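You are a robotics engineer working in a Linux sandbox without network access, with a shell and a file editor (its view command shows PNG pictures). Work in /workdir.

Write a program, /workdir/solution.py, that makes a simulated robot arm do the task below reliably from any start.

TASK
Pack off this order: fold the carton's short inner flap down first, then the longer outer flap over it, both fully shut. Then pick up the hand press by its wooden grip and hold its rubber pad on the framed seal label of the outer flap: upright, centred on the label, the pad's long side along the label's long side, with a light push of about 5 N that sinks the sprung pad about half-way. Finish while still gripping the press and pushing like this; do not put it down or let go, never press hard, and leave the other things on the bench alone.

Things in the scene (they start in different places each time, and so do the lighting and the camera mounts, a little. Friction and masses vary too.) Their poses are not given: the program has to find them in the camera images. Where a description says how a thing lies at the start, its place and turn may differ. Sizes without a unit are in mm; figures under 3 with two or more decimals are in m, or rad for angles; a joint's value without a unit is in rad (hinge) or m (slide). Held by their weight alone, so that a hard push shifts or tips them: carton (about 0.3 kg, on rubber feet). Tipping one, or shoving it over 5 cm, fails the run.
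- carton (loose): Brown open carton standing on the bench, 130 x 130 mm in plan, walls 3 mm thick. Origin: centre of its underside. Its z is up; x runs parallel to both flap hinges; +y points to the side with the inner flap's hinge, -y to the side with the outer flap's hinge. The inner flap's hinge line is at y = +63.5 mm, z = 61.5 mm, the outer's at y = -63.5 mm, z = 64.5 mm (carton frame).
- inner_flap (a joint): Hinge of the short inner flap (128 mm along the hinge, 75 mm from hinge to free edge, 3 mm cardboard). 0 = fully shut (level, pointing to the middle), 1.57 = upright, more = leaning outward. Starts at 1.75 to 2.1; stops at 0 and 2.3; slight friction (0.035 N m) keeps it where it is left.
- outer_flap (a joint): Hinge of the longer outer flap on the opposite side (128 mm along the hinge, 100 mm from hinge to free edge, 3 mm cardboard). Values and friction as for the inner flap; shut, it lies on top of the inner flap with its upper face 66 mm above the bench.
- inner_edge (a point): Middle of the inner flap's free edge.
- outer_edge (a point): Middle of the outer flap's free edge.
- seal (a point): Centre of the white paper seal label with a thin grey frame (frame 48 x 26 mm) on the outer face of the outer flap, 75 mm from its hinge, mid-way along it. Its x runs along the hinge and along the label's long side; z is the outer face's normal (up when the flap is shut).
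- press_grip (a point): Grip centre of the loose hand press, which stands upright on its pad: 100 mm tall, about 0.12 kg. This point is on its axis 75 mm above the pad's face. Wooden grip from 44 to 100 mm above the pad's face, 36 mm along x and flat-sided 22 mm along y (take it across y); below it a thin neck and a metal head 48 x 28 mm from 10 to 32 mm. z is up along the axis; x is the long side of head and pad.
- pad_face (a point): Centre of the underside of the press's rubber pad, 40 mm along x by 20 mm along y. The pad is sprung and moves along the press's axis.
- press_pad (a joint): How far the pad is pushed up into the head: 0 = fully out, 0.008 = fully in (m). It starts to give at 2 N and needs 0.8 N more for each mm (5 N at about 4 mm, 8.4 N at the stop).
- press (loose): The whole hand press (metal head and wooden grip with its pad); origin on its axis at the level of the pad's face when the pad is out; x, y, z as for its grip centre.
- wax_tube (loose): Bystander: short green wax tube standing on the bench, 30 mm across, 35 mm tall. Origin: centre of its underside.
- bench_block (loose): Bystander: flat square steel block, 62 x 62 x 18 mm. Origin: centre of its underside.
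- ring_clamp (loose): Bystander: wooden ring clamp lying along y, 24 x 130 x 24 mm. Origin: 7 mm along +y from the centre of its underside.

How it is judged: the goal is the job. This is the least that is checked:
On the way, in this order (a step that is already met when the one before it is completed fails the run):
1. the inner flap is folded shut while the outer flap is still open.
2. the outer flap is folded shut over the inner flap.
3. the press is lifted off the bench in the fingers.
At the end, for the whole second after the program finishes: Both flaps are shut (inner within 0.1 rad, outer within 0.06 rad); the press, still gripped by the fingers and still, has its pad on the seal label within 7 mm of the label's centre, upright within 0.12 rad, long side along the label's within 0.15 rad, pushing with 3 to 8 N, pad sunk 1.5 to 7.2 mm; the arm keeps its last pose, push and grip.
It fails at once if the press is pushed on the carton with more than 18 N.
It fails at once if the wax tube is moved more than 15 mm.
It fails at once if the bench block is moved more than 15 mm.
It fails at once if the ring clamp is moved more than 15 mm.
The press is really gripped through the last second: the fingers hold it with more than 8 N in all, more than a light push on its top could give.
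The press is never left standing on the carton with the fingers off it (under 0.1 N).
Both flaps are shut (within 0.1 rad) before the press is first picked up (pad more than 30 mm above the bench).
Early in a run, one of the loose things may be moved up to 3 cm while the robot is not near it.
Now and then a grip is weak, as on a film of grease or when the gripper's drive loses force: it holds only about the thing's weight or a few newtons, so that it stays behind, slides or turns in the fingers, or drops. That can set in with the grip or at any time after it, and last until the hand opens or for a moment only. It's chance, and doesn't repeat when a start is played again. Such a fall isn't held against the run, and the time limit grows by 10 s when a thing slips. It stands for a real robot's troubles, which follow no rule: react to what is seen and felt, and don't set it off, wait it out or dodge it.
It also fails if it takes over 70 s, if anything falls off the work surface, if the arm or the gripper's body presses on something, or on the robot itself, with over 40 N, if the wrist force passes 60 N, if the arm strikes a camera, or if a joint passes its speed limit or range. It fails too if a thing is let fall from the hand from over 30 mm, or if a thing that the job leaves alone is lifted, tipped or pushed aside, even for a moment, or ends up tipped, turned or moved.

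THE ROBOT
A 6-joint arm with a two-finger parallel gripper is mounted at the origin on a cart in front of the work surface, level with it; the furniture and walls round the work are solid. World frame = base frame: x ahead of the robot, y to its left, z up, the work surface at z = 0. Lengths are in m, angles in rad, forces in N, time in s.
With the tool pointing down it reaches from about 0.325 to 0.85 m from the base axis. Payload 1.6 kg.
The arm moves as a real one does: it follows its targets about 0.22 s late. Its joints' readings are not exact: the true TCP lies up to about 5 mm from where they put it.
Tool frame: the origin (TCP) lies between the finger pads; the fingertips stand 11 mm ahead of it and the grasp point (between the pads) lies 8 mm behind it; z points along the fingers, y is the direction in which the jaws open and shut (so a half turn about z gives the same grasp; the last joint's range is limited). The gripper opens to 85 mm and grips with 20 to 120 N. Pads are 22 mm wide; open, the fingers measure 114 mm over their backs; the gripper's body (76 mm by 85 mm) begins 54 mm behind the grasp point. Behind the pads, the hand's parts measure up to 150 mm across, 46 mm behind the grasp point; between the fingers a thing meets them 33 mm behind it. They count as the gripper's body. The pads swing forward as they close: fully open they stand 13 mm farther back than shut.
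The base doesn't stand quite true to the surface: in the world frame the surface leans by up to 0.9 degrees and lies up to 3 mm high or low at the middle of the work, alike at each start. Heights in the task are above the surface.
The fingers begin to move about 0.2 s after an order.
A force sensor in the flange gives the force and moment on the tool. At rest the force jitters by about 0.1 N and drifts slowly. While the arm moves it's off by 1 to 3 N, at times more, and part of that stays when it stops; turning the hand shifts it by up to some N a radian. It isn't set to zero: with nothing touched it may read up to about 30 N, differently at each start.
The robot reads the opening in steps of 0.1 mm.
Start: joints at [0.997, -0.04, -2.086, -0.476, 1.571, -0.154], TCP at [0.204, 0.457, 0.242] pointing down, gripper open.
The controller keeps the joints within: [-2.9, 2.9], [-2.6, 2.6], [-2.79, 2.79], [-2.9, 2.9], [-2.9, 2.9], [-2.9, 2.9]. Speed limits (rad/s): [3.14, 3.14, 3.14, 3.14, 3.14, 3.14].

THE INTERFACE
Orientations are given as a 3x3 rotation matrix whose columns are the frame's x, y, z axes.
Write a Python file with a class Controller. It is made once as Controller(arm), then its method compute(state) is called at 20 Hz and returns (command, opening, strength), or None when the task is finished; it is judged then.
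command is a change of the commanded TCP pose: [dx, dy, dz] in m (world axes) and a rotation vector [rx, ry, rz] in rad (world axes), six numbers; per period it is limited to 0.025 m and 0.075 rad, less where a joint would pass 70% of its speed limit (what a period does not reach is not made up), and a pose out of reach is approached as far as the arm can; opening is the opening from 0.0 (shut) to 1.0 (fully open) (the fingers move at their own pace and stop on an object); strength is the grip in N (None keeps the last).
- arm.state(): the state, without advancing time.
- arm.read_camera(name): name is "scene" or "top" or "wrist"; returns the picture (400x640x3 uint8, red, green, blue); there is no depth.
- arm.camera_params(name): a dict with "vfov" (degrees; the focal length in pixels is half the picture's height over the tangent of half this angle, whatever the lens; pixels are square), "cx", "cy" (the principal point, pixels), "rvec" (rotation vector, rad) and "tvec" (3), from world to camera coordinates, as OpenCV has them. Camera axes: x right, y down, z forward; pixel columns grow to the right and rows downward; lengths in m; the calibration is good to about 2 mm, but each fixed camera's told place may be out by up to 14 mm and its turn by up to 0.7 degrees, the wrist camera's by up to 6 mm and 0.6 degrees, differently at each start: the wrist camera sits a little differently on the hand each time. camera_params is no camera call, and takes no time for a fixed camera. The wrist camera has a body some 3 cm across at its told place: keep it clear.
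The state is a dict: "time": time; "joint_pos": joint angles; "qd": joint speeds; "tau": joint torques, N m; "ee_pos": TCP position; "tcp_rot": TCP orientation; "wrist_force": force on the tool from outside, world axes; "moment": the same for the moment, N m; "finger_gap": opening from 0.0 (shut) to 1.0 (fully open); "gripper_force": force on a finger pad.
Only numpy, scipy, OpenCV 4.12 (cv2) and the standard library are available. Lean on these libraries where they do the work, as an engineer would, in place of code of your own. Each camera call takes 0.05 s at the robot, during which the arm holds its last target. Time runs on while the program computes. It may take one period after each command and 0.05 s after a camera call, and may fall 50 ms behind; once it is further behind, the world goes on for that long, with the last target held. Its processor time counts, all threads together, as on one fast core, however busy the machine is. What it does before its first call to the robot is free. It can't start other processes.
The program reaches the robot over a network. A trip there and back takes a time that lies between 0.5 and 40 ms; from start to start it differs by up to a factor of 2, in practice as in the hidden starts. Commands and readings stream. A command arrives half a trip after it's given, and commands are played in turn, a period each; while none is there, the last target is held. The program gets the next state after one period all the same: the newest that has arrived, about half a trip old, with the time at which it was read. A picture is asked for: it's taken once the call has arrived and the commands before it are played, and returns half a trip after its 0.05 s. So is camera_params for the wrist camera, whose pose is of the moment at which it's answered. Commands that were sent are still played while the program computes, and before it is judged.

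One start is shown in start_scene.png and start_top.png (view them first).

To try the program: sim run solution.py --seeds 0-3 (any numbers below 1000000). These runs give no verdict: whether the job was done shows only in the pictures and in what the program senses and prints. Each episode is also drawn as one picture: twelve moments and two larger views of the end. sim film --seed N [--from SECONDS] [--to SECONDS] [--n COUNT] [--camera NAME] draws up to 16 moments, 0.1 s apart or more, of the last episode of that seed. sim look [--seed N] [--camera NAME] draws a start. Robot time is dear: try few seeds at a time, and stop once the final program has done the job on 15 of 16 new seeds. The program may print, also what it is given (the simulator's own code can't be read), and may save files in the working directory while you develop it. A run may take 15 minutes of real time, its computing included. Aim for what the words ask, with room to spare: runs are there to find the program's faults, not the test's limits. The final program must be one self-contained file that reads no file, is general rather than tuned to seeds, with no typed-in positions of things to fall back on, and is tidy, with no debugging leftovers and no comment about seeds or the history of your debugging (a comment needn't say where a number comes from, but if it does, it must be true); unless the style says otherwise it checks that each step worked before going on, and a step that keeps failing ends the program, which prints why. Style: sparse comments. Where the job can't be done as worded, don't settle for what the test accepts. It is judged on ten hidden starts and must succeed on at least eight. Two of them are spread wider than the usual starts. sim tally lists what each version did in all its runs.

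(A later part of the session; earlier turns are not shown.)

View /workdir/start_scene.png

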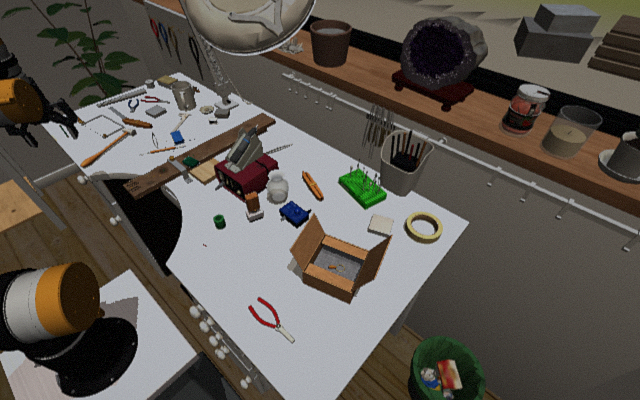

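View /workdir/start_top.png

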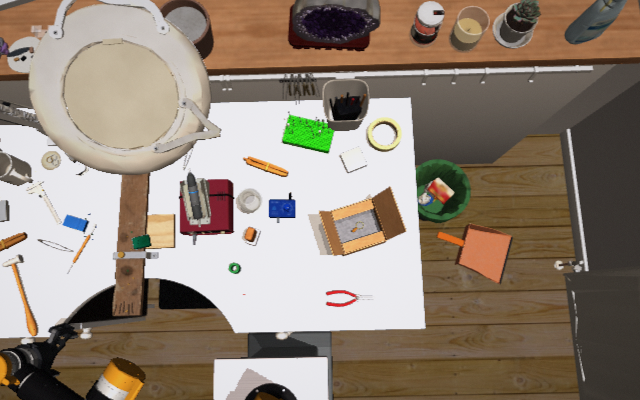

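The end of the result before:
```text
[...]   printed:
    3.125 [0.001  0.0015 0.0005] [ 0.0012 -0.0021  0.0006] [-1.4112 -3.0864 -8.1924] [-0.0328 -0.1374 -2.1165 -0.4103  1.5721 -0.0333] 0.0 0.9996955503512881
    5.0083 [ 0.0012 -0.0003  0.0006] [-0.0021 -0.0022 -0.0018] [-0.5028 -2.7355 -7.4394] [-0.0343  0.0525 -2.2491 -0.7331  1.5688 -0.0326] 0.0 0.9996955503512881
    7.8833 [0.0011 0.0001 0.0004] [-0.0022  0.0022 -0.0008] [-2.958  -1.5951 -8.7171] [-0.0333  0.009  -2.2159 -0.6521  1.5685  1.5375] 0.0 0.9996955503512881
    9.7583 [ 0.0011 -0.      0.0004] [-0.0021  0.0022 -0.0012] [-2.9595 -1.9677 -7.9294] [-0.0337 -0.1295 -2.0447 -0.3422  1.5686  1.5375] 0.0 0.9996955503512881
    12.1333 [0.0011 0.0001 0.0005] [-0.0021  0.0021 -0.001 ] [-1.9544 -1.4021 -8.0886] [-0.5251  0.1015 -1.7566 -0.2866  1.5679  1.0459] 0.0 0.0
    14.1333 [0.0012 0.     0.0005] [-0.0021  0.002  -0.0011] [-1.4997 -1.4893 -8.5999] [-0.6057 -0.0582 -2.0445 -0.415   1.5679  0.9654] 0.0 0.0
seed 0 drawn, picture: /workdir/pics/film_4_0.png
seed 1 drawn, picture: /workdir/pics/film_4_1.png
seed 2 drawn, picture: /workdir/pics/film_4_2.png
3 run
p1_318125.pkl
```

```bash
cd /workdir; python3 -c "
import cv2,numpy as np,pickle
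np.set_printoptions(precision=4,suppress=True)
D,L=pickle.load(open('d/p1_318125.pkl','rb'))
W=[d[1][...,::-1] for d in D[2:]]
cv2.imwrite('/tmp/a.png',np.vstack([np.hstack(W[i:i+2]) for i in (0,2,4,6)]))
for n,im,p,st in D:
    R=cv2.Rodrigues(np.array(p['rvec']))[0]; c=-R.T@np.array(p['tvec']);T=st['tcp_rot']
    print(n,p['vfov'],p['cx'],c,T.T@(c-st['ee_pos']),cv2.Rodrigues(T.T@R.T)[0].T)
for st,p in L[55:100]: print(st['time'],st['ee_pos'],p,st['wrist_force'],st['moment'])
print([(st['time'],round(st['finger_gap'],2)) for st,p in L[186:215]])
"
```

View /tmp/a.png

View /workdir/pics/film_4_0.png

```text
top 45.04358993933844 318.1258242162798 [ 0.3398 -0.1512  1.4406] [-0.5021  0.3699 -1.1986] [[0.0672 0.2408 2.7447]]
scene 64.5592642418812 314.545521764667 [ 0.1428 -0.5266  0.7491] [-0.9237  0.3439 -0.5061] [[0.4699 0.7129 1.9175]]
wrist 63.25699101017399 319.6462700490143 [0.543  0.0402 0.392 ] [ 0.0723  0.0211 -0.1314] [[-0.2275 -0.2261  1.5607]]
wrist 63.25699101017399 319.6462700490143 [0.5531 0.0391 0.3022] [ 0.0723  0.0207 -0.1314] [[-0.2276 -0.226   1.56  ]]
wrist 63.25699101017399 319.6462700490143 [ 0.4605 -0.0118  0.3221] [ 0.0723  0.0208 -0.1315] [[-0.2276 -0.2261  1.5602]]
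wrist 63.25699101017399 319.6462700490143 [ 0.4605 -0.012   0.4121] [ 0.0723  0.0208 -0.1315] [[-0.2276 -0.226   1.5602]]
wrist 63.25699101017399 319.6462700490143 [ 0.5105 -0.2919  0.4322] [ 0.0723  0.0208 -0.1314] [[-0.2276 -0.226   1.5602]]
top 45.04358993933844 318.1258242162798 [ 0.3398 -0.1512  1.4406] [-0.0662  0.1937 -1.1398] [[ 0.1773 -0.0123  0.0314]]
scene 64.5592642418812 314.545521764667 [ 0.1428 -0.5266  0.7491] [ 0.3077  0.3892 -0.4471] [[ 0.6846 -0.2696 -0.6722]]
wrist 63.25699101017399 319.6462700490143 [ 0.4306 -0.292   0.3921] [ 0.0723  0.0209 -0.1314] [[-0.2276 -0.226   1.5602]]
2.875 [0.4708 0.0604 0.2605] [0.47 0.06 0.26] [-1.1975 -2.759  -7.9602] [ 0.1381 -0.0334 -0.0111]
2.925 [0.4709 0.0605 0.2605] [0.47 0.06 0.26] [-1.3237 -2.4552 -8.0562] [ 0.1367 -0.0288 -0.0098]
2.975 [0.4709 0.0608 0.2605] [0.47 0.06 0.26] [-1.0983 -2.8015 -7.9909] [ 0.1432 -0.0184 -0.0086]
3.025 [0.4709 0.0611 0.2605] [0.47 0.06 0.26] [-1.1404 -2.8736 -8.3999] [ 0.1503 -0.0044 -0.0134]
3.075 [0.4709 0.0617 0.2605] [0.47 0.06 0.26] [-1.3777 -3.2252 -7.9738] [ 0.1465 -0.0286 -0.012 ]
3.125 [0.471  0.0615 0.2605] [0.47 0.06 0.26] [-1.4112 -3.0864 -8.1924] [ 0.1374 -0.0249 -0.0108]
3.2583 [0.4711 0.0611 0.2605] [0.4701 0.06   0.2593] [-1.1061 -3.0853 -8.0638] [ 0.1441 -0.0176 -0.0226]
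3.3083 [0.4711 0.0608 0.2605] [0.4703 0.06   0.2575] [-1.0375 -3.4702 -7.6633] [ 0.1348 -0.0172 -0.014 ]
3.3583 [0.4714 0.0606 0.2605] [0.4706 0.06   0.2545] [-0.9793 -3.0474 -7.5525] [ 0.1387 -0.0065 -0.0118]
3.4083 [0.4719 0.0605 0.2605] [0.471  0.06   0.2506] [-0.9005 -2.5811 -7.6935] [ 0.1385 -0.0015 -0.0149]
3.4583 [0.4726 0.0603 0.2599] [0.4716 0.06   0.2459] [-0.6904 -2.9889 -7.2365] [ 0.1337 -0.0246 -0.0034]
3.5083 [0.4728 0.0602 0.2579] [0.4722 0.06   0.2406] [-0.9792 -3.3659 -7.0746] [ 0.1433 -0.0134 -0.0109]
3.5583 [0.4729 0.0602 0.2548] [0.4728 0.06   0.2346] [-0.9803 -2.4612 -7.5624] [ 0.1258 -0.0143 -0.0157]
3.6083 [0.4731 0.0601 0.251 ] [0.4735 0.06   0.2283] [-1.3292 -3.1472 -7.1348] [ 0.1297 -0.0128 -0.0116]
3.6583 [0.4735 0.0601 0.2465] [0.4743 0.06   0.2217] [-1.8798 -3.0992 -8.2393] [ 0.1462 -0.0266 -0.0283]
3.7083 [0.474  0.0601 0.2416] [0.475 0.06  0.215] [-1.6547 -2.9267 -7.5165] [ 0.1396 -0.0179 -0.0162]
3.7583 [0.4746 0.06   0.2362] [0.4757 0.06   0.2083] [-2.2007 -2.5855 -7.1828] [ 0.1342 -0.0242 -0.0246]
3.8083 [0.4753 0.06   0.2305] [0.4765 0.06   0.2017] [-1.8937 -1.9361 -7.0681] [ 0.1269 -0.0228 -0.0264]
3.8583 [0.476  0.06   0.2244] [0.4772 0.06   0.1954] [-1.2135 -3.192  -6.9582] [ 0.1301 -0.0181 -0.0116]
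3.9083 [0.4767 0.06   0.2182] [0.4778 0.06   0.1894] [-1.4387 -2.0847 -7.1113] [ 0.1311 -0.0196 -0.0211]
3.9583 [0.4774 0.06   0.2119] [0.4784 0.06   0.1841] [-1.3755 -2.8349 -7.9411] [ 0.1414 -0.0231 -0.0247]
4.0083 [0.4781 0.0599 0.2057] [0.479  0.06   0.1794] [-0.3994 -2.5207 -8.1567] [ 0.1362 -0.0201 -0.014 ]
4.0583 [0.4787 0.0599 0.1997] [0.4794 0.06   0.1755] [-0.2601 -2.9075 -8.4955] [ 0.1373 -0.0225 -0.0118]
4.1083 [0.4793 0.0599 0.194 ] [0.4797 0.06   0.1725] [-1.2948 -2.8786 -7.5263] [ 0.1341 -0.0251 -0.0088]
4.1583 [0.4798 0.0599 0.1889] [0.4799 0.06   0.1707] [-2.4581 -2.916  -7.8798] [ 0.143  -0.0213 -0.0231]
4.2083 [0.4802 0.0599 0.1843] [0.48 0.06 0.17] [-1.8991 -1.957  -7.5976] [ 0.1234 -0.029  -0.0249]
4.2583 [0.4805 0.0598 0.1805] [0.48 0.06 0.17] [-0.3286 -3.0542 -8.1045] [ 0.1344 -0.0175 -0.0076]
4.3083 [0.4807 0.0598 0.1775] [0.48 0.06 0.17] [-0.7235 -2.8295 -8.1859] [ 0.136  -0.0206 -0.0084]
4.3583 [0.4809 0.0598 0.1754] [0.48 0.06 0.17] [-0.9092 -2.8198 -7.9824] [ 0.1323 -0.0142 -0.0042]
4.4083 [0.481  0.0598 0.1739] [0.48 0.06 0.17] [-0.3722 -2.5238 -7.4438] [ 0.128  -0.0117  0.0067]
4.4583 [0.4811 0.0597 0.1729] [0.48 0.06 0.17] [-0.8365 -2.1159 -7.2435] [ 0.1247 -0.0149 -0.0081]
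4.5083 [0.4812 0.0597 0.1722] [0.48 0.06 0.17] [-1.1864 -1.9921 -7.473 ] [ 0.1278 -0.0188 -0.0141]
4.5583 [0.4812 0.0597 0.1717] [0.48 0.06 0.17] [-0.9031 -2.2228 -7.0788] [ 0.1248 -0.0163 -0.0162]
4.6083 [0.4812 0.0597 0.1714] [0.48 0.06 0.17] [-0.9104 -2.5063 -7.1026] [ 0.1252 -0.0196 -0.0113]
4.6583 [0.4812 0.0597 0.1711] [0.48 0.06 0.17] [-0.9004 -2.3289 -7.0957] [ 0.1273 -0.0153 -0.0131]
4.7083 [0.4812 0.0597 0.171 ] [0.48 0.06 0.17] [-0.9148 -2.5894 -7.0671] [ 0.1282 -0.0135 -0.0088]
4.7583 [0.4812 0.0597 0.1708] [0.48 0.06 0.17] [-0.7559 -2.5451 -7.3809] [ 0.1303 -0.0199 -0.0053]
4.8083 [0.4812 0.0597 0.1707] [0.48 0.06 0.17] [-0.6292 -2.1365 -7.6964] [ 0.1277 -0.0099 -0.0023]
4.8583 [0.4812 0.0597 0.1707] [0.48 0.06 0.17] [-0.289  -2.4769 -7.4788] [ 0.1304 -0.0094 -0.0052]
4.9083 [0.4812 0.0597 0.1706] [0.48 0.06 0.17] [-0.6282 -2.4083 -7.4217] [ 0.1342 -0.0157 -0.0093]
4.9583 [0.4812 0.0597 0.1706] [0.48 0.06 0.17] [-0.7401 -2.5198 -7.596 ] [ 0.12   -0.0112 -0.0057]
5.0083 [0.4812 0.0597 0.1706] [0.48 0.06 0.17] [-0.5028 -2.7355 -7.4394] [ 0.119  -0.0087 -0.004 ]
5.1333 [0.4812 0.0598 0.1705] [0.48 0.06 0.17] [-0.6652 -2.5931 -7.4886] [ 0.1236 -0.014  -0.0085]
5.1833 [0.4811 0.0599 0.1705] [0.48   0.06   0.1701] [-0.5958 -2.6228 -7.626 ] [ 0.1268 -0.0144 -0.0083]
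5.2333 [0.4811 0.0599 0.1705] [0.48   0.06   0.1703] [-0.7761 -2.5543 -7.3292] [ 0.1302 -0.0127 -0.0103]
[(9.6333, 1.0), (9.6833, 1.0), (9.7583, 1.0), (9.85, 1.0), (9.9, 1.0), (9.95, 1.0), (10.0, 1.0), (10.05, 0.95), (10.1, 0.87), (10.15, 0.79), (10.2, 0.71), (10.25, 0.62), (10.3, 0.53), (10.35, 0.44), (10.4, 0.35), (10.45, 0.25), (10.5, 0.16), (10.55, 0.07), (10.6, 0.0), (10.65, 0.0), (10.7, 0.0), (10.75, 0.0), (10.8, 0.0), (10.85, 0.0), (10.9, 0.0), (10.95, 0.0), (11.0, 0.0), (11.05, 0.0), (11.1, 0.0)]
```

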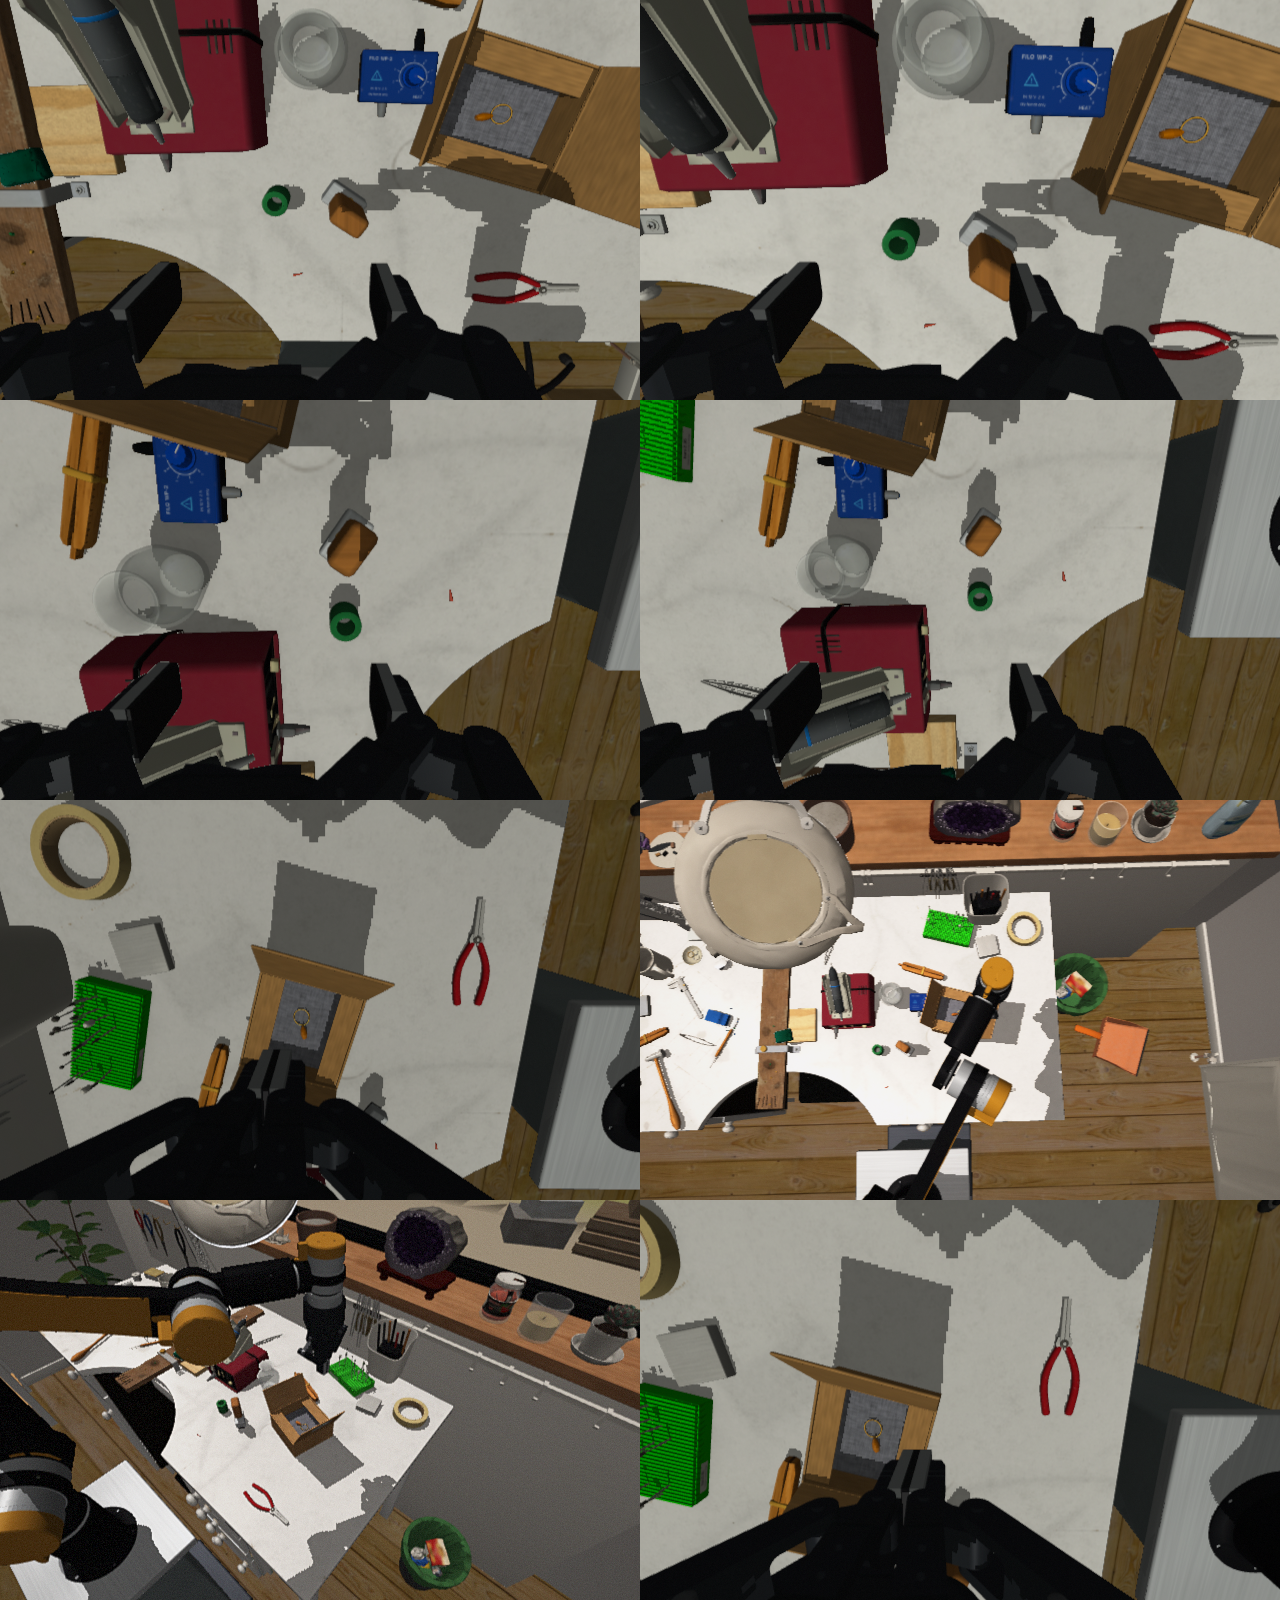

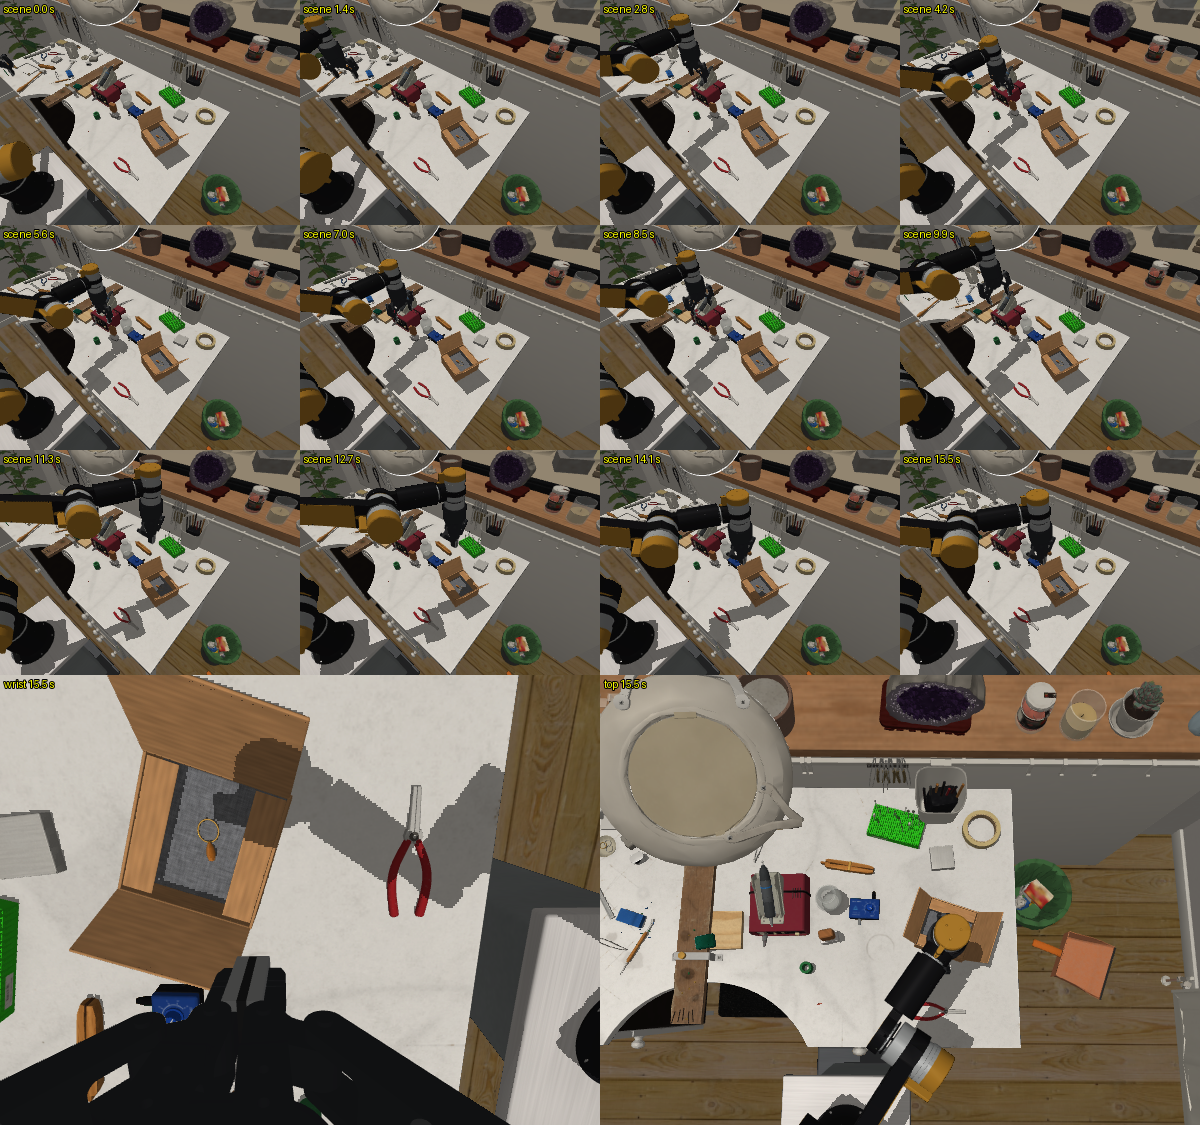

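```bash
cd /workdir; for s in 1 2 3 4 5; do sim look --seed $s --camera wrist; done; ls pics; python3 -c "
import cv2,numpy as np,pickle,glob
np.set_printoptions(precision=4,suppress=True)
D,L=pickle.load(open('d/p1_318125.pkl','rb'))
n,im,p,st=D[2]
f=200/np.tan(np.radians(p['vfov']/2));K=np.array([[f,0,p['cx']],[0,f,p['cy']],[0,0,1]])
P=np.array([[x,s*y,z] for x in(-.011,.011) for s in (1,-1) for y in (.0425,.05) for z in(-.002,-.0395)])@st['tcp_rot'].T+st['ee_pos']
uv=cv2.projectPoints(P,p['rvec'],p['tvec'],K,None)[0][:,0]
fs=sorted(glob.glob('pics/look_*'),key=lambda s:int(s[10:-4]))[-5:]
O=[]
for I in [im[...,::-1]]+[cv2.imread(x) for x in fs]:
    I=(255*(I/255.)**.5).astype('uint8')
    I=cv2.resize(I[230:380,80:460],None,fx=3,fy=3,interpolation=cv2.INTER_CUBIC)
    for u,v in uv: cv2.circle(I,(int((u-80+.5)*3),int((v-230+.5)*3)),2,(0,0,255),-1)
    O.append(I)
cv2.imwrite('/tmp/a.png',np.vstack([O[0],O[1],O[3],O[4]]))
g=lambda I:(255*(I/255.)**.7).astype('uint8')
A=cv2.resize(D[3][1][195:315,290:410,::-1],None,fx=5,fy=5,interpolation=cv2.INTER_CUBIC);B=cv2.resize(D[4][1][80:200,290:410,::-1],None,fx=5,fy=5,interpolation=cv2.INTER_CUBIC)
cv2.imwrite('/tmp/b.png',g(np.hstack([A,B])))
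for k,pts in [(3,[(350,270),(340,240),(470,60),(520,200),(600,200),(450,170),(50,360),(20,160),(200,100),(300,300),(420,300)]),(4,[(80,50),(150,20)]),(6,[(100,40),(320,170)])]:
  print([cv2.cvtColor(D[k][1],cv2.COLOR_RGB2HSV)[v,u].tolist() for u,v in pts])
"
```

View /tmp/a.png

View /tmp/b.png

```text
picture: /workdir/pics/look_11.png
picture: /workdir/pics/look_12.png
picture: /workdir/pics/look_13.png
picture: /workdir/pics/look_14.png
picture: /workdir/pics/look_15.png
film_4_0.png
film_4_1.png
film_4_2.png
look_1.png
look_10.png
look_11.png
look_12.png
look_13.png
look_14.png
look_15.png
look_2.png
look_3.png
look_4.png
look_5.png
look_6.png
look_7.png
look_8.png
look_9.png
[[15, 184, 133], [14, 188, 65], [109, 224, 99], [16, 152, 74], [17, 150, 155], [15, 141, 47], [100, 45, 17], [176, 189, 108], [176, 188, 107], [27, 15, 183], [27, 14, 177]]
[[15, 213, 49], [17, 155, 51]]
[[30, 16, 148], [16, 154, 91]]
```

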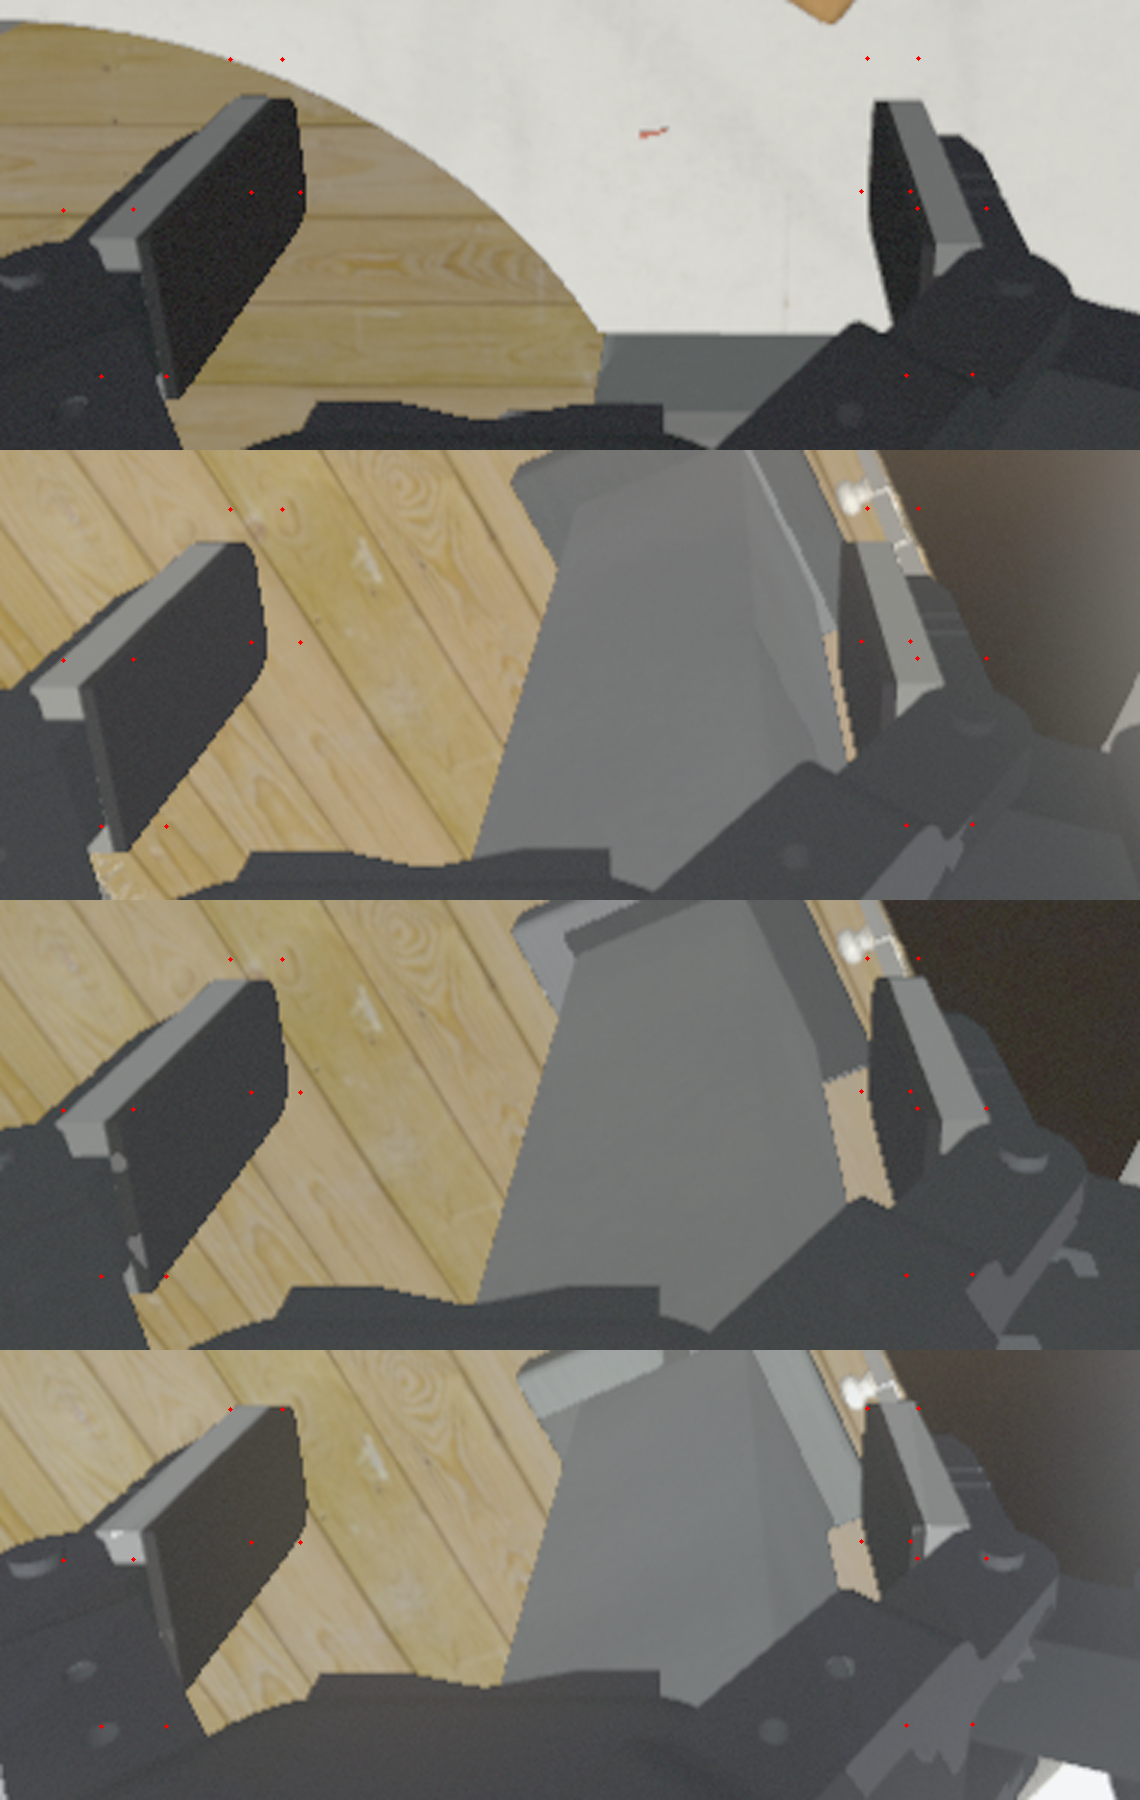

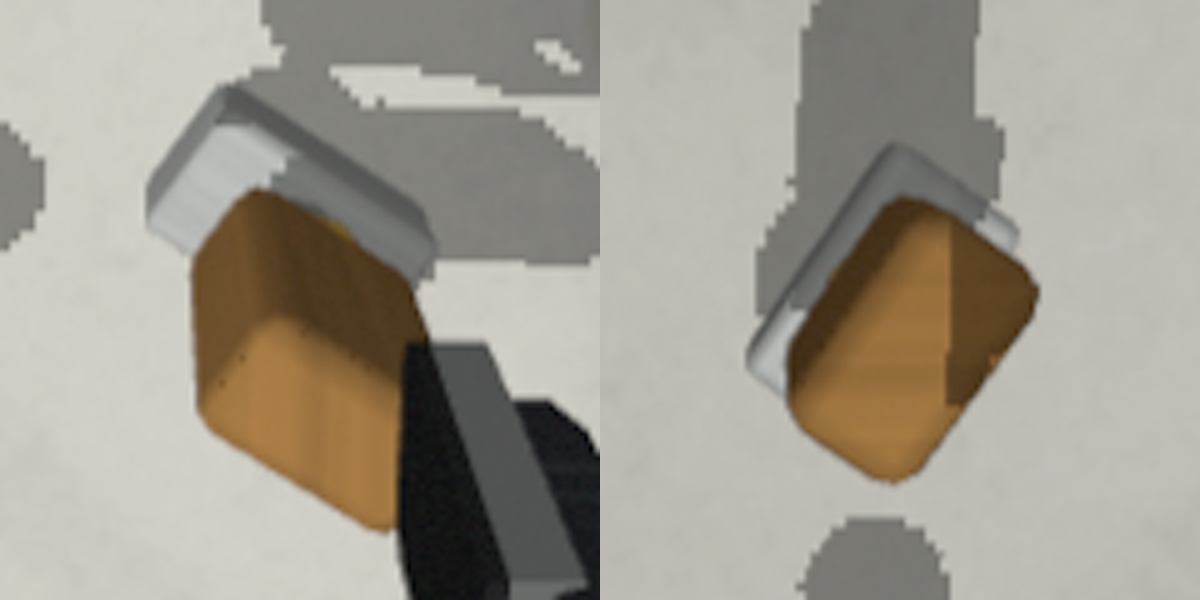

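```bash
cd /workdir; cat > vis.py <<'E'
"""Fold a carton's two flaps shut, then hold a hand press on its seal label."""
import itertools

import cv2
import numpy as np
from scipy.ndimage import map_coordinates
from scipy.optimize import least_squares
from scipy.spatial.transform import Rotation

cv2.setNumThreads(1)

UP = np.array([0.0, 0.0, 1.0])
PERIOD = 0.05

CARTON_HALF, WALL_TOP, LID_TOP = 0.065, 0.060, 0.066
HINGE_Y, FLAP_HALF = 0.0635, 0.064
SEAL_Y = 0.075 - HINGE_Y
GRIP_LOW, GRIP_MID, GRIP_TOP = 0.044, 0.075, 0.100
TIP_AHEAD, GRASP_BEHIND, PAD_HALF, JAW_SPAN = 0.011, 0.008, 0.011, 0.085


class Flap:
    def __init__(self, name, index, side, hinge_z, length):
        self.name, self.index, self.side, self.hinge_z, self.length = name, index, side, hinge_z, length


INNER = Flap("inner", 4, 1, 0.0615, 0.075)
OUTER = Flap("outer", 5, -1, 0.0645, 0.100)


def turn(rotvec):
    return cv2.Rodrigues(np.array(rotvec, float))[0]


def rot_z(angle):
    return turn([0, 0, angle])


def box(xs, ys, zs):
    return np.array(list(itertools.product(xs, ys, zs)), float)


def rounded_box(half_x, half_y, low, high, radius):
    ball = box([-1, 0, 1], [-1, 0, 1], [-1, 0, 1])
    ball = ball[ball.any(axis=1)]
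    ball *= radius / np.linalg.norm(ball, axis=1, keepdims=True)
    half = np.array([half_x, half_y, (high - low) / 2]) - radius
    points = [s * half + b for s in box([-1, 1], [-1, 1], [-1, 1]) for b in ball if (s * b >= 0).all()]
    return np.array(points) + UP * (low + high) / 2


GRIP = rounded_box(0.018, 0.011, GRIP_LOW, GRIP_TOP, 0.004)
CARTON_BODY = box([-CARTON_HALF, CARTON_HALF], [-CARTON_HALF, CARTON_HALF], [0, WALL_TOP])
UNIT_FLAP = box([-FLAP_HALF, FLAP_HALF], [0, 1], [-0.0015, 0.0015])


# A model maps its parameters to convex parts, each an array of world points.
def carton_model(q):
    """q: x, y, z, yaw, inner angle, outer angle."""
    parts = [CARTON_BODY]
    for flap in (INNER, OUTER):
        sheet = UNIT_FLAP * [1, -flap.side * flap.length, 1]
        parts.append(sheet @ turn([-flap.side * q[flap.index], 0, 0]).T + [0, flap.side * HINGE_Y, flap.hinge_z])
    rot = rot_z(q[3])
    return [part @ rot.T + q[:3] for part in parts]


def standing_model(q):
    """q: x, y, z, yaw."""
    return [GRIP @ rot_z(q[3]).T + q[:3]]


class View:
    """A picture, its camera, and the mask of its cardboard- and wood-coloured pixels."""

    def __init__(self, picture, params):
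        self.focal = picture.shape[0] / 2 / np.tan(np.radians(params["vfov"]) / 2)
        self.centre = np.array([params["cx"], params["cy"]])
        self.rot = turn(params["rvec"]).T
        self.pos = -self.rot @ np.array(params["tvec"], float)
        coarse = picture[::4, ::4].reshape(-1, 3).astype(np.float32)
        pale = coarse[(coarse.min(axis=1) > 0.8 * coarse.max(axis=1)) & (coarse[:, 1] > 70)]
        white = pale.mean(axis=0) if len(pale) > 100 else np.ones(3, np.float32)
        red, green, blue = cv2.split(picture.astype(np.float32) * (white.mean() / white))
        self.value = np.maximum(red, np.maximum(green, blue))
        self.contrast = red - blue
        self.mask = ((self.contrast > 0.27 * red + 3) & (green - blue > 0.2 * self.contrast)
                     & (green - blue < 0.75 * self.contrast)).astype(np.uint8)
        self.mask = cv2.medianBlur(self.mask, 3)
        self.hidden = np.zeros_like(self.mask)

    def project(self, points):
        local = (points - self.pos) @ self.rot
        return self.focal * local[..., :2] / np.maximum(local[..., 2:], 0.01) + self.centre

    def on_plane(self, pixels, z):
        flat = (np.asarray(pixels, float) - self.centre) / self.focal
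        rays = np.concatenate([flat, np.ones_like(flat[..., :1])], axis=-1) @ self.rot.T
        return self.pos + rays * (z - self.pos[2]) / rays[..., 2:]


def sample(image, pixels, order=0, outside=0):
    return map_coordinates(image, [pixels[..., 1], pixels[..., 0]], order=order, cval=outside, output=float)


def outline(view, parts):
    """Visible silhouette samples, as weights on the parts' vertices, and their outward normals."""
    pixels = view.project(np.vstack(parts))
    weights, normals, hulls, first = [], [], [], 0
    for part in parts:
        ring = first + cv2.convexHull(pixels[first:first + len(part)].astype(np.float32), returnPoints=False)[:, 0]
        first += len(part)
        after = np.roll(ring, -1)
        sides = pixels[after] - pixels[ring]
        lengths = np.linalg.norm(sides, axis=1) + 1e-9
        outward = sides[:, ::-1] * [1, -1] / lengths[:, None]
        ends = np.cumsum(lengths)
        along = np.linspace(0, ends[-1], int(np.clip(ends[-1] / 2, 8, 70)), endpoint=False)
        side = np.searchsorted(ends, along)
        share = (ends[side] - along) / lengths[side]
        weight = np.zeros((len(along), len(pixels)))
        weight[np.arange(len(along)), ring[side]] = share
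        weight[np.arange(len(along)), after[side]] += 1 - share
        weights.append(weight)
        normals.append(outward[side])
        hulls.append((outward, (outward * pixels[ring]).sum(axis=1)))
    weights, normals = np.vstack(weights), np.vstack(normals)
    beyond = weights @ pixels + normals
    keep = sample(view.hidden, beyond, outside=1) == 0
    for outward, offset in hulls:
        keep &= (beyond @ outward.T > offset).any(axis=1)
    return weights[keep], normals[keep]


def edge_offsets(view, pixels, normals, reach):
    """Distance along each normal to the nearest place where the mask ends; nan if there is none."""
    steps = np.arange(-reach - 2, reach + 3)
    inside = sample(view.mask, pixels[:, None] + normals[:, None] * steps[:, None], outside=0.5)
    ends = inside[:, :-3] + inside[:, 1:-2] - inside[:, 2:-1] - inside[:, 3:] == 2
    places = steps[1:-2] + 0.5
    rough = places[np.argmin(np.where(ends, np.abs(places), np.inf), axis=1)]
    near = rough[:, None] + np.arange(-2, 2.1, 0.5)
    profile = sample(view.contrast, pixels[:, None] + normals[:, None] * near[..., None], order=1)
    drop = np.maximum(-np.diff(profile, axis=1), 1e-6)
    fine = ((near[:, 1:] - 0.25) * drop).sum(axis=1) / drop.sum(axis=1)
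    return np.where(ends.any(axis=1), fine, np.nan)


def fit(model, guess, spread, views, reaches=(10, 6, 4, 3)):
    """Fit a model's silhouette to the views' masks. Returns its parameters and the matched share of it."""
    guess, spread = np.array(guess, float), np.array(spread, float)
    step = np.zeros(len(guess))
    for reach in reaches:
        parts, matches = model(guess + step * spread), []
        for view in views:
            weights, normals = outline(view, parts)
            pixels = weights @ view.project(np.vstack(parts))
            offsets = edge_offsets(view, pixels, normals, reach)
            ok = np.isfinite(offsets)
            matches.append((view, weights[ok], normals[ok], ((pixels * normals).sum(axis=1) + offsets)[ok]))

        def residuals(trial):
            points = np.vstack(model(guess + trial * spread))
            gaps = [((w @ view.project(points)) * n).sum(axis=1) - edge for view, w, n, edge in matches]
            gaps, scale = np.concatenate(gaps), reach / 4
            return np.concatenate([np.sign(gaps) * scale * np.sqrt(np.log1p((gaps / scale) ** 2)), trial])

        step = least_squares(residuals, step, max_nfev=6, ftol=1e-3).x
    best = guess + step * spread
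    return best, np.mean([matched_share(view, model(best)) for view in views])


def matched_share(view, parts):
    weights, normals = outline(view, parts)
    if len(normals) < 8:
        return 0.0
    offsets = edge_offsets(view, weights @ view.project(np.vstack(parts)), normals, 3)
    return np.mean(np.nan_to_num(np.exp(-(offsets / 2) ** 2)))


def carton_candidates(view):
    """Places where two brown ledges flank a neutral floor, in a plan view of the arm's reach."""
    cell = 0.005
    grid = np.stack(np.meshgrid(np.arange(0.2, 0.95, cell), np.arange(-0.7, 0.7, cell), [WALL_TOP],
                                indexing="ij"), axis=-1)[:, :, 0]
    plan = sample(view.mask, view.project(grid), order=1).astype(np.float32)
    half = 20
    patch = np.stack(np.mgrid[-half:half + 1, -half:half + 1], axis=-1) * cell
    yaws, scores = np.arange(-np.pi / 2, np.pi / 2, np.pi / 24), []
    for yaw in yaws:
        x, y = np.abs(patch @ rot_z(yaw)[:2, :2]).transpose(2, 0, 1)
        ledges = (x > 0.04) & (x < 0.063) & (y < 0.063)
        floor = (x < 0.028) & (y < 0.05)
        around = (x > 0.078) & (x < 0.095) & (y < 0.06)
        flaps = (x < 0.06) & (y > 0.06) & (y < 0.075)
        kernel = sum(k * a / a.sum() for k, a in ((1, ledges), (-0.7, floor), (-0.7, around), (0.4, flaps)))
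        scores.append(cv2.matchTemplate(plan, kernel.astype(np.float32), cv2.TM_CCORR))
    scores = np.array(scores)
    for _ in range(3):
        k, i, j = np.unravel_index(scores.argmax(), scores.shape)
        yield grid[i + half, j + half, :2], yaws[k]
        scores[:, max(i - 12, 0):i + 12, max(j - 12, 0):j + 12] = -1


def fit_open_carton(views, place, yaw, reaches):
    """Tries the long flap on either side."""
    fits = [fit(carton_model, [*place, 0, yaw + flip, 1.92, 1.92], [0.02, 0.02, 0.004, 0.2, 0.1, 0.1], views, reaches)
            for flip in (0, np.pi)]
    print('   ', fits) #DBG
    return max(fits, key=lambda result: result[1])


def overlap(view, points, blob, corner):
    drawn = np.zeros_like(blob)
    hull = cv2.convexHull(np.round((view.project(points) - corner) * 16).astype(np.int32))
    cv2.fillConvexPoly(drawn, hull, 1, shift=4)
    return (drawn & blob).sum() / max((drawn | blob).sum(), 1)


def find_grip(view, model, height, bench_z, allowed):
    """Best fit of the press's wooden grip, posed as in the model, to a blob at an allowed place."""
    count, labels, stats, centres = cv2.connectedComponentsWithStats(view.mask)
    best = None, 0.0
    for k in range(1, count):
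        left, top, width, tall, area = stats[k]
        place = view.on_plane(centres[k], bench_z + height)
        size = area * ((place - view.pos) @ view.rot[:, 2] / view.focal) ** 2
        if not (5e-4 < size < 3.5e-3 and allowed(place)):
            continue
        blob = np.pad((labels[top:top + tall, left:left + width] == k).astype(np.uint8), 20)
        guesses = [np.array([0, 0, bench_z, yaw]) for yaw in np.arange(0, np.pi, np.pi / 12)]
        for guess in guesses:
            guess[:2] = place[:2]
        overlaps = [overlap(view, model(g)[0], blob, [left - 20, top - 20]) for g in guesses]
        if max(overlaps) < 0.55:
            continue
        pose, share = fit(model, guesses[np.argmax(overlaps)], [0.01, 0.01, 0.002, 0.3], [view], (5, 3, 3))
        score = share * overlap(view, model(pose)[0], blob, [left - 20, top - 20])
        print('    grip', pose, share, score) #DBG
        if score > best[1]:
            best = pose, score
    return best
E
cat > t1.py <<'E'
from vis import *
import pickle,time
np.set_printoptions(precision=4,suppress=True)
D,L=pickle.load(open('d/p1_318125.pkl','rb'))
def draw(im,v,parts):
    I=np.ascontiguousarray(im[...,::-1]); w,n=outline(v,parts)
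    for u in w@v.project(np.vstack(parts)): I[int(round(u[1]))%400,int(round(u[0]))%640]=(255,0,255)
    return I
V=[View(d[1],d[2]) for d in D]
t=time.time(); c=list(carton_candidates(V[0])); print(c,time.time()-t)
q,s=fit_open_carton(V[:1],*c[0],(6,4,3));print(time.time()-t)
fit_open_carton(V[1:2],*c[0],(8,6,4,3))
p,s=find_grip(V[0],standing_model,.072,0,lambda p:.3<np.hypot(*p[:2])<.85)
O=[]
for k in (2,3,4,5): 
    pp,s=find_grip(V[k],standing_model,.072,0,lambda p:True)
for k in (2,3,6,9):
    t=time.time();qq,s=fit_open_carton([V[k]],q[:2],q[3],(20,14,8,5,3));print(time.time()-t); O.append(draw(D[k][1],V[k],carton_model(qq)))
O+=[cv2.cvtColor(V[k].mask*255,8) for k in (0,2)]
cv2.imwrite('/tmp/a.png',np.vstack([np.hstack(O[i:i+2]) for i in (0,2,4)]))
for i in range(1,9):
    v=View(cv2.imread(f'pics/look_{i}.png')[...,::-1],D[0][2]); print(i)
    fit_open_carton([v],*next(carton_candidates(v)),(6,4,3)); find_grip(v,standing_model,.072,0,lambda p:.3<np.hypot(*p[:2])<.85)
# straightness of bench edge
im=D[6][1][...,2].astype(float); P=[]
for r in range(45,330,5):
    u0=int(570-r*65/340); g=-np.diff(im[r,u0-10:u0+10]); j=g.argmax(); w=np.maximum(g[max(j-1,0):j+2],0); P.append((r,u0-10+(w*np.arange(max(j-1,0),j+2)).sum()/w.sum()))
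P=np.array(P); print(np.polyfit(P[:,0]-199,P[:,1],2))
E
python3 t1.py
```

View /tmp/a.png

```text
[(array([ 0.535, -0.165]), np.float64(-0.2617993877991487)), (array([ 0.62, -0.03]), np.float64(-0.2617993877991487)), (array([0.495, 0.36 ]), np.float64(1.4398966328953238))] 0.019247055053710938
    [(array([ 0.5364, -0.1696, -0.0011, -0.2678,  2.0203,  1.9739]), np.float64(0.9624044768396337)), (array([ 0.5354, -0.1739, -0.0008,  2.8982,  2.0761,  1.9239]), np.float64(0.9195528734906591))]
0.04418587684631348
    [(array([ 0.5206, -0.1564, -0.0044, -0.2847,  1.9332,  2.0216]), np.float64(0.7738576189114722)), (array([ 0.5206, -0.1563, -0.0052,  2.859 ,  1.9735,  1.9199]), np.float64(0.6535871684421901))]
    grip [ 0.4496  0.0207 -0.0001  0.9992] 0.9007204370192886 0.6691066103571859
    grip [ 0.4318  0.0117 -0.0036  0.9406] 0.9462033912270866 0.8647372224721479
    grip [ 0.4307  0.0123 -0.0029  0.9531] 0.7522149501009854 0.6314359668849233
    grip [0.3984 0.2566 0.0001 1.0614] 0.14080154848591583 0.09004010280128513
    grip [ 0.3504  0.1623 -0.0003  1.6698] 0.37303543452147864 0.24228969893518698
    grip [ 0.4367  0.0197 -0.0036  0.9698] 0.9504547112595972 0.8834449441619792
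    grip [ 0.2502 -0.0843 -0.0004  0.2359] 0.3801256013425771 0.2421838351227168
    grip [ 0.4367  0.0192 -0.0031  0.9739] 0.8890359708935225 0.8009333071112815
    [(array([ 0.5306, -0.1475,  0.0009, -0.2677,  1.8597,  1.9964]), np.float64(0.7558413617403824)), (array([ 0.5306, -0.1474,  0.001 ,  2.875 ,  1.9635,  1.92  ]), np.float64(0.7490729840105823))]
0.03289055824279785
    [(array([ 0.5305, -0.1463,  0.0016, -0.2666,  1.98  ,  1.9214]), np.float64(0.7395772842815367)), (array([ 0.5305, -0.1463,  0.0016,  2.8729,  1.925 ,  1.9672]), np.float64(0.759195250019076))]
0.03517889976501465
    [(array([ 0.5324, -0.1411, -0.0002, -0.2684,  1.3459,  1.9705]), np.float64(0.6563554084410007)), (array([ 0.5335, -0.1372,  0.0008,  2.8683,  2.1017,  1.9294]), np.float64(0.5864860092400139))]
0.03411459922790527
    [(array([ 0.5231, -0.1774, -0.0014, -0.2615,  1.6635,  1.5827]), np.float64(0.23438255671929706)), (array([ 0.5251, -0.1694, -0.0012,  2.8792,  1.92  ,  1.8896]), np.float64(0.17357897133144434))]
0.03754878044128418
1
    [(array([ 0.5066, -0.2601,  0.0028, -0.3513,  2.0467,  2.1034]), np.float64(0.973656821984521)), (array([ 0.506 , -0.2595,  0.0017,  2.7915,  1.9855,  1.9061]), np.float64(0.7507395013887437))]
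    grip [ 0.4879  0.0361 -0.0001  1.6383] 0.9327933769027923 0.7604939633347606
    grip [0.2274 0.7318 0.0001 1.1078] 0.7629499334376141 0.5225684475600096
2
    [(array([ 0.5822, -0.2671,  0.0018,  0.2801,  1.8608,  1.9499]), np.float64(0.9521693160401189)), (array([ 0.5843, -0.2729,  0.002 ,  3.4358,  2.0948,  1.8715]), np.float64(0.8997694619282928))]
    grip [ 0.4994 -0.0931 -0.0001  0.1341] 0.9334576551260392 0.7200959053829445
    grip [0.2308 0.7407 0.0001 1.0373] 0.6638463234295595 0.3600522432160323
3
    [(array([ 0.5364, -0.1695, -0.0012, -0.2678,  2.0194,  1.9745]), np.float64(0.9626995351855214)), (array([ 0.5353, -0.174 , -0.0007,  2.8985,  2.074 ,  1.9249]), np.float64(0.9187123022076312))]
    grip [ 0.4496  0.0207 -0.0001  0.9954] 0.8989072048765083 0.6613388721591454
4
    [(array([ 0.5563, -0.2567, -0.0011,  0.1592,  1.7993,  1.9903]), np.float64(0.9307102141968182)), (array([ 0.5576, -0.262 , -0.    ,  3.3195,  2.149 ,  1.812 ]), np.float64(0.87819976761699))]
    grip [ 0.4624 -0.1133 -0.0001  1.7179] 0.8815203556981839 0.6387828664479593
5
    [(array([ 0.5099, -0.2908,  0.0005, -0.2781,  1.9636,  1.9179]), np.float64(0.9533683082780157)), (array([ 0.5094, -0.2917,  0.0008,  2.8797,  2.097 ,  1.8713]), np.float64(0.9126471973010443))]
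    grip [ 0.3994  0.0004 -0.0001  0.9798] 0.8770228721496619 0.6577671541122464
6
    [(array([ 0.4503, -0.1338, -0.0034,  0.2601,  1.9549,  1.8331]), np.float64(0.9617836943103115)), (array([ 0.4511, -0.136 , -0.0036,  3.4139,  1.9246,  1.8621]), np.float64(0.9488256078452472))]
    grip [ 0.4549  0.0758 -0.0001  0.7239] 0.7707136670645184 0.5716551702730203
7
    [(array([ 0.608 , -0.2741, -0.0031, -0.1341,  2.0691,  1.997 ]), np.float64(0.8521077586431856)), (array([ 0.6077, -0.2768, -0.0013,  3.0408,  2.1811,  1.9663]), np.float64(0.7890837718554252))]
    grip [ 0.4887  0.0286 -0.0001  1.6333] 0.6813812591632336 0.4018402297629326
    grip [0.2693 0.7404 0.0002 1.4678] 0.9475026037874278 0.5495515101967081
8
    [(array([ 0.5242, -0.1766,  0.0019, -0.1948,  1.9095,  2.079 ]), np.float64(0.9557832976517237)), (array([ 0.5246, -0.1739,  0.0009,  2.9469,  2.0262,  1.7722]), np.float64(0.7246764967044271))]
    grip [ 0.447   0.0626 -0.0001  0.1876] 0.7694690034146412 0.5308362112164297
[ -0.      -0.1919 530.691 ]
```

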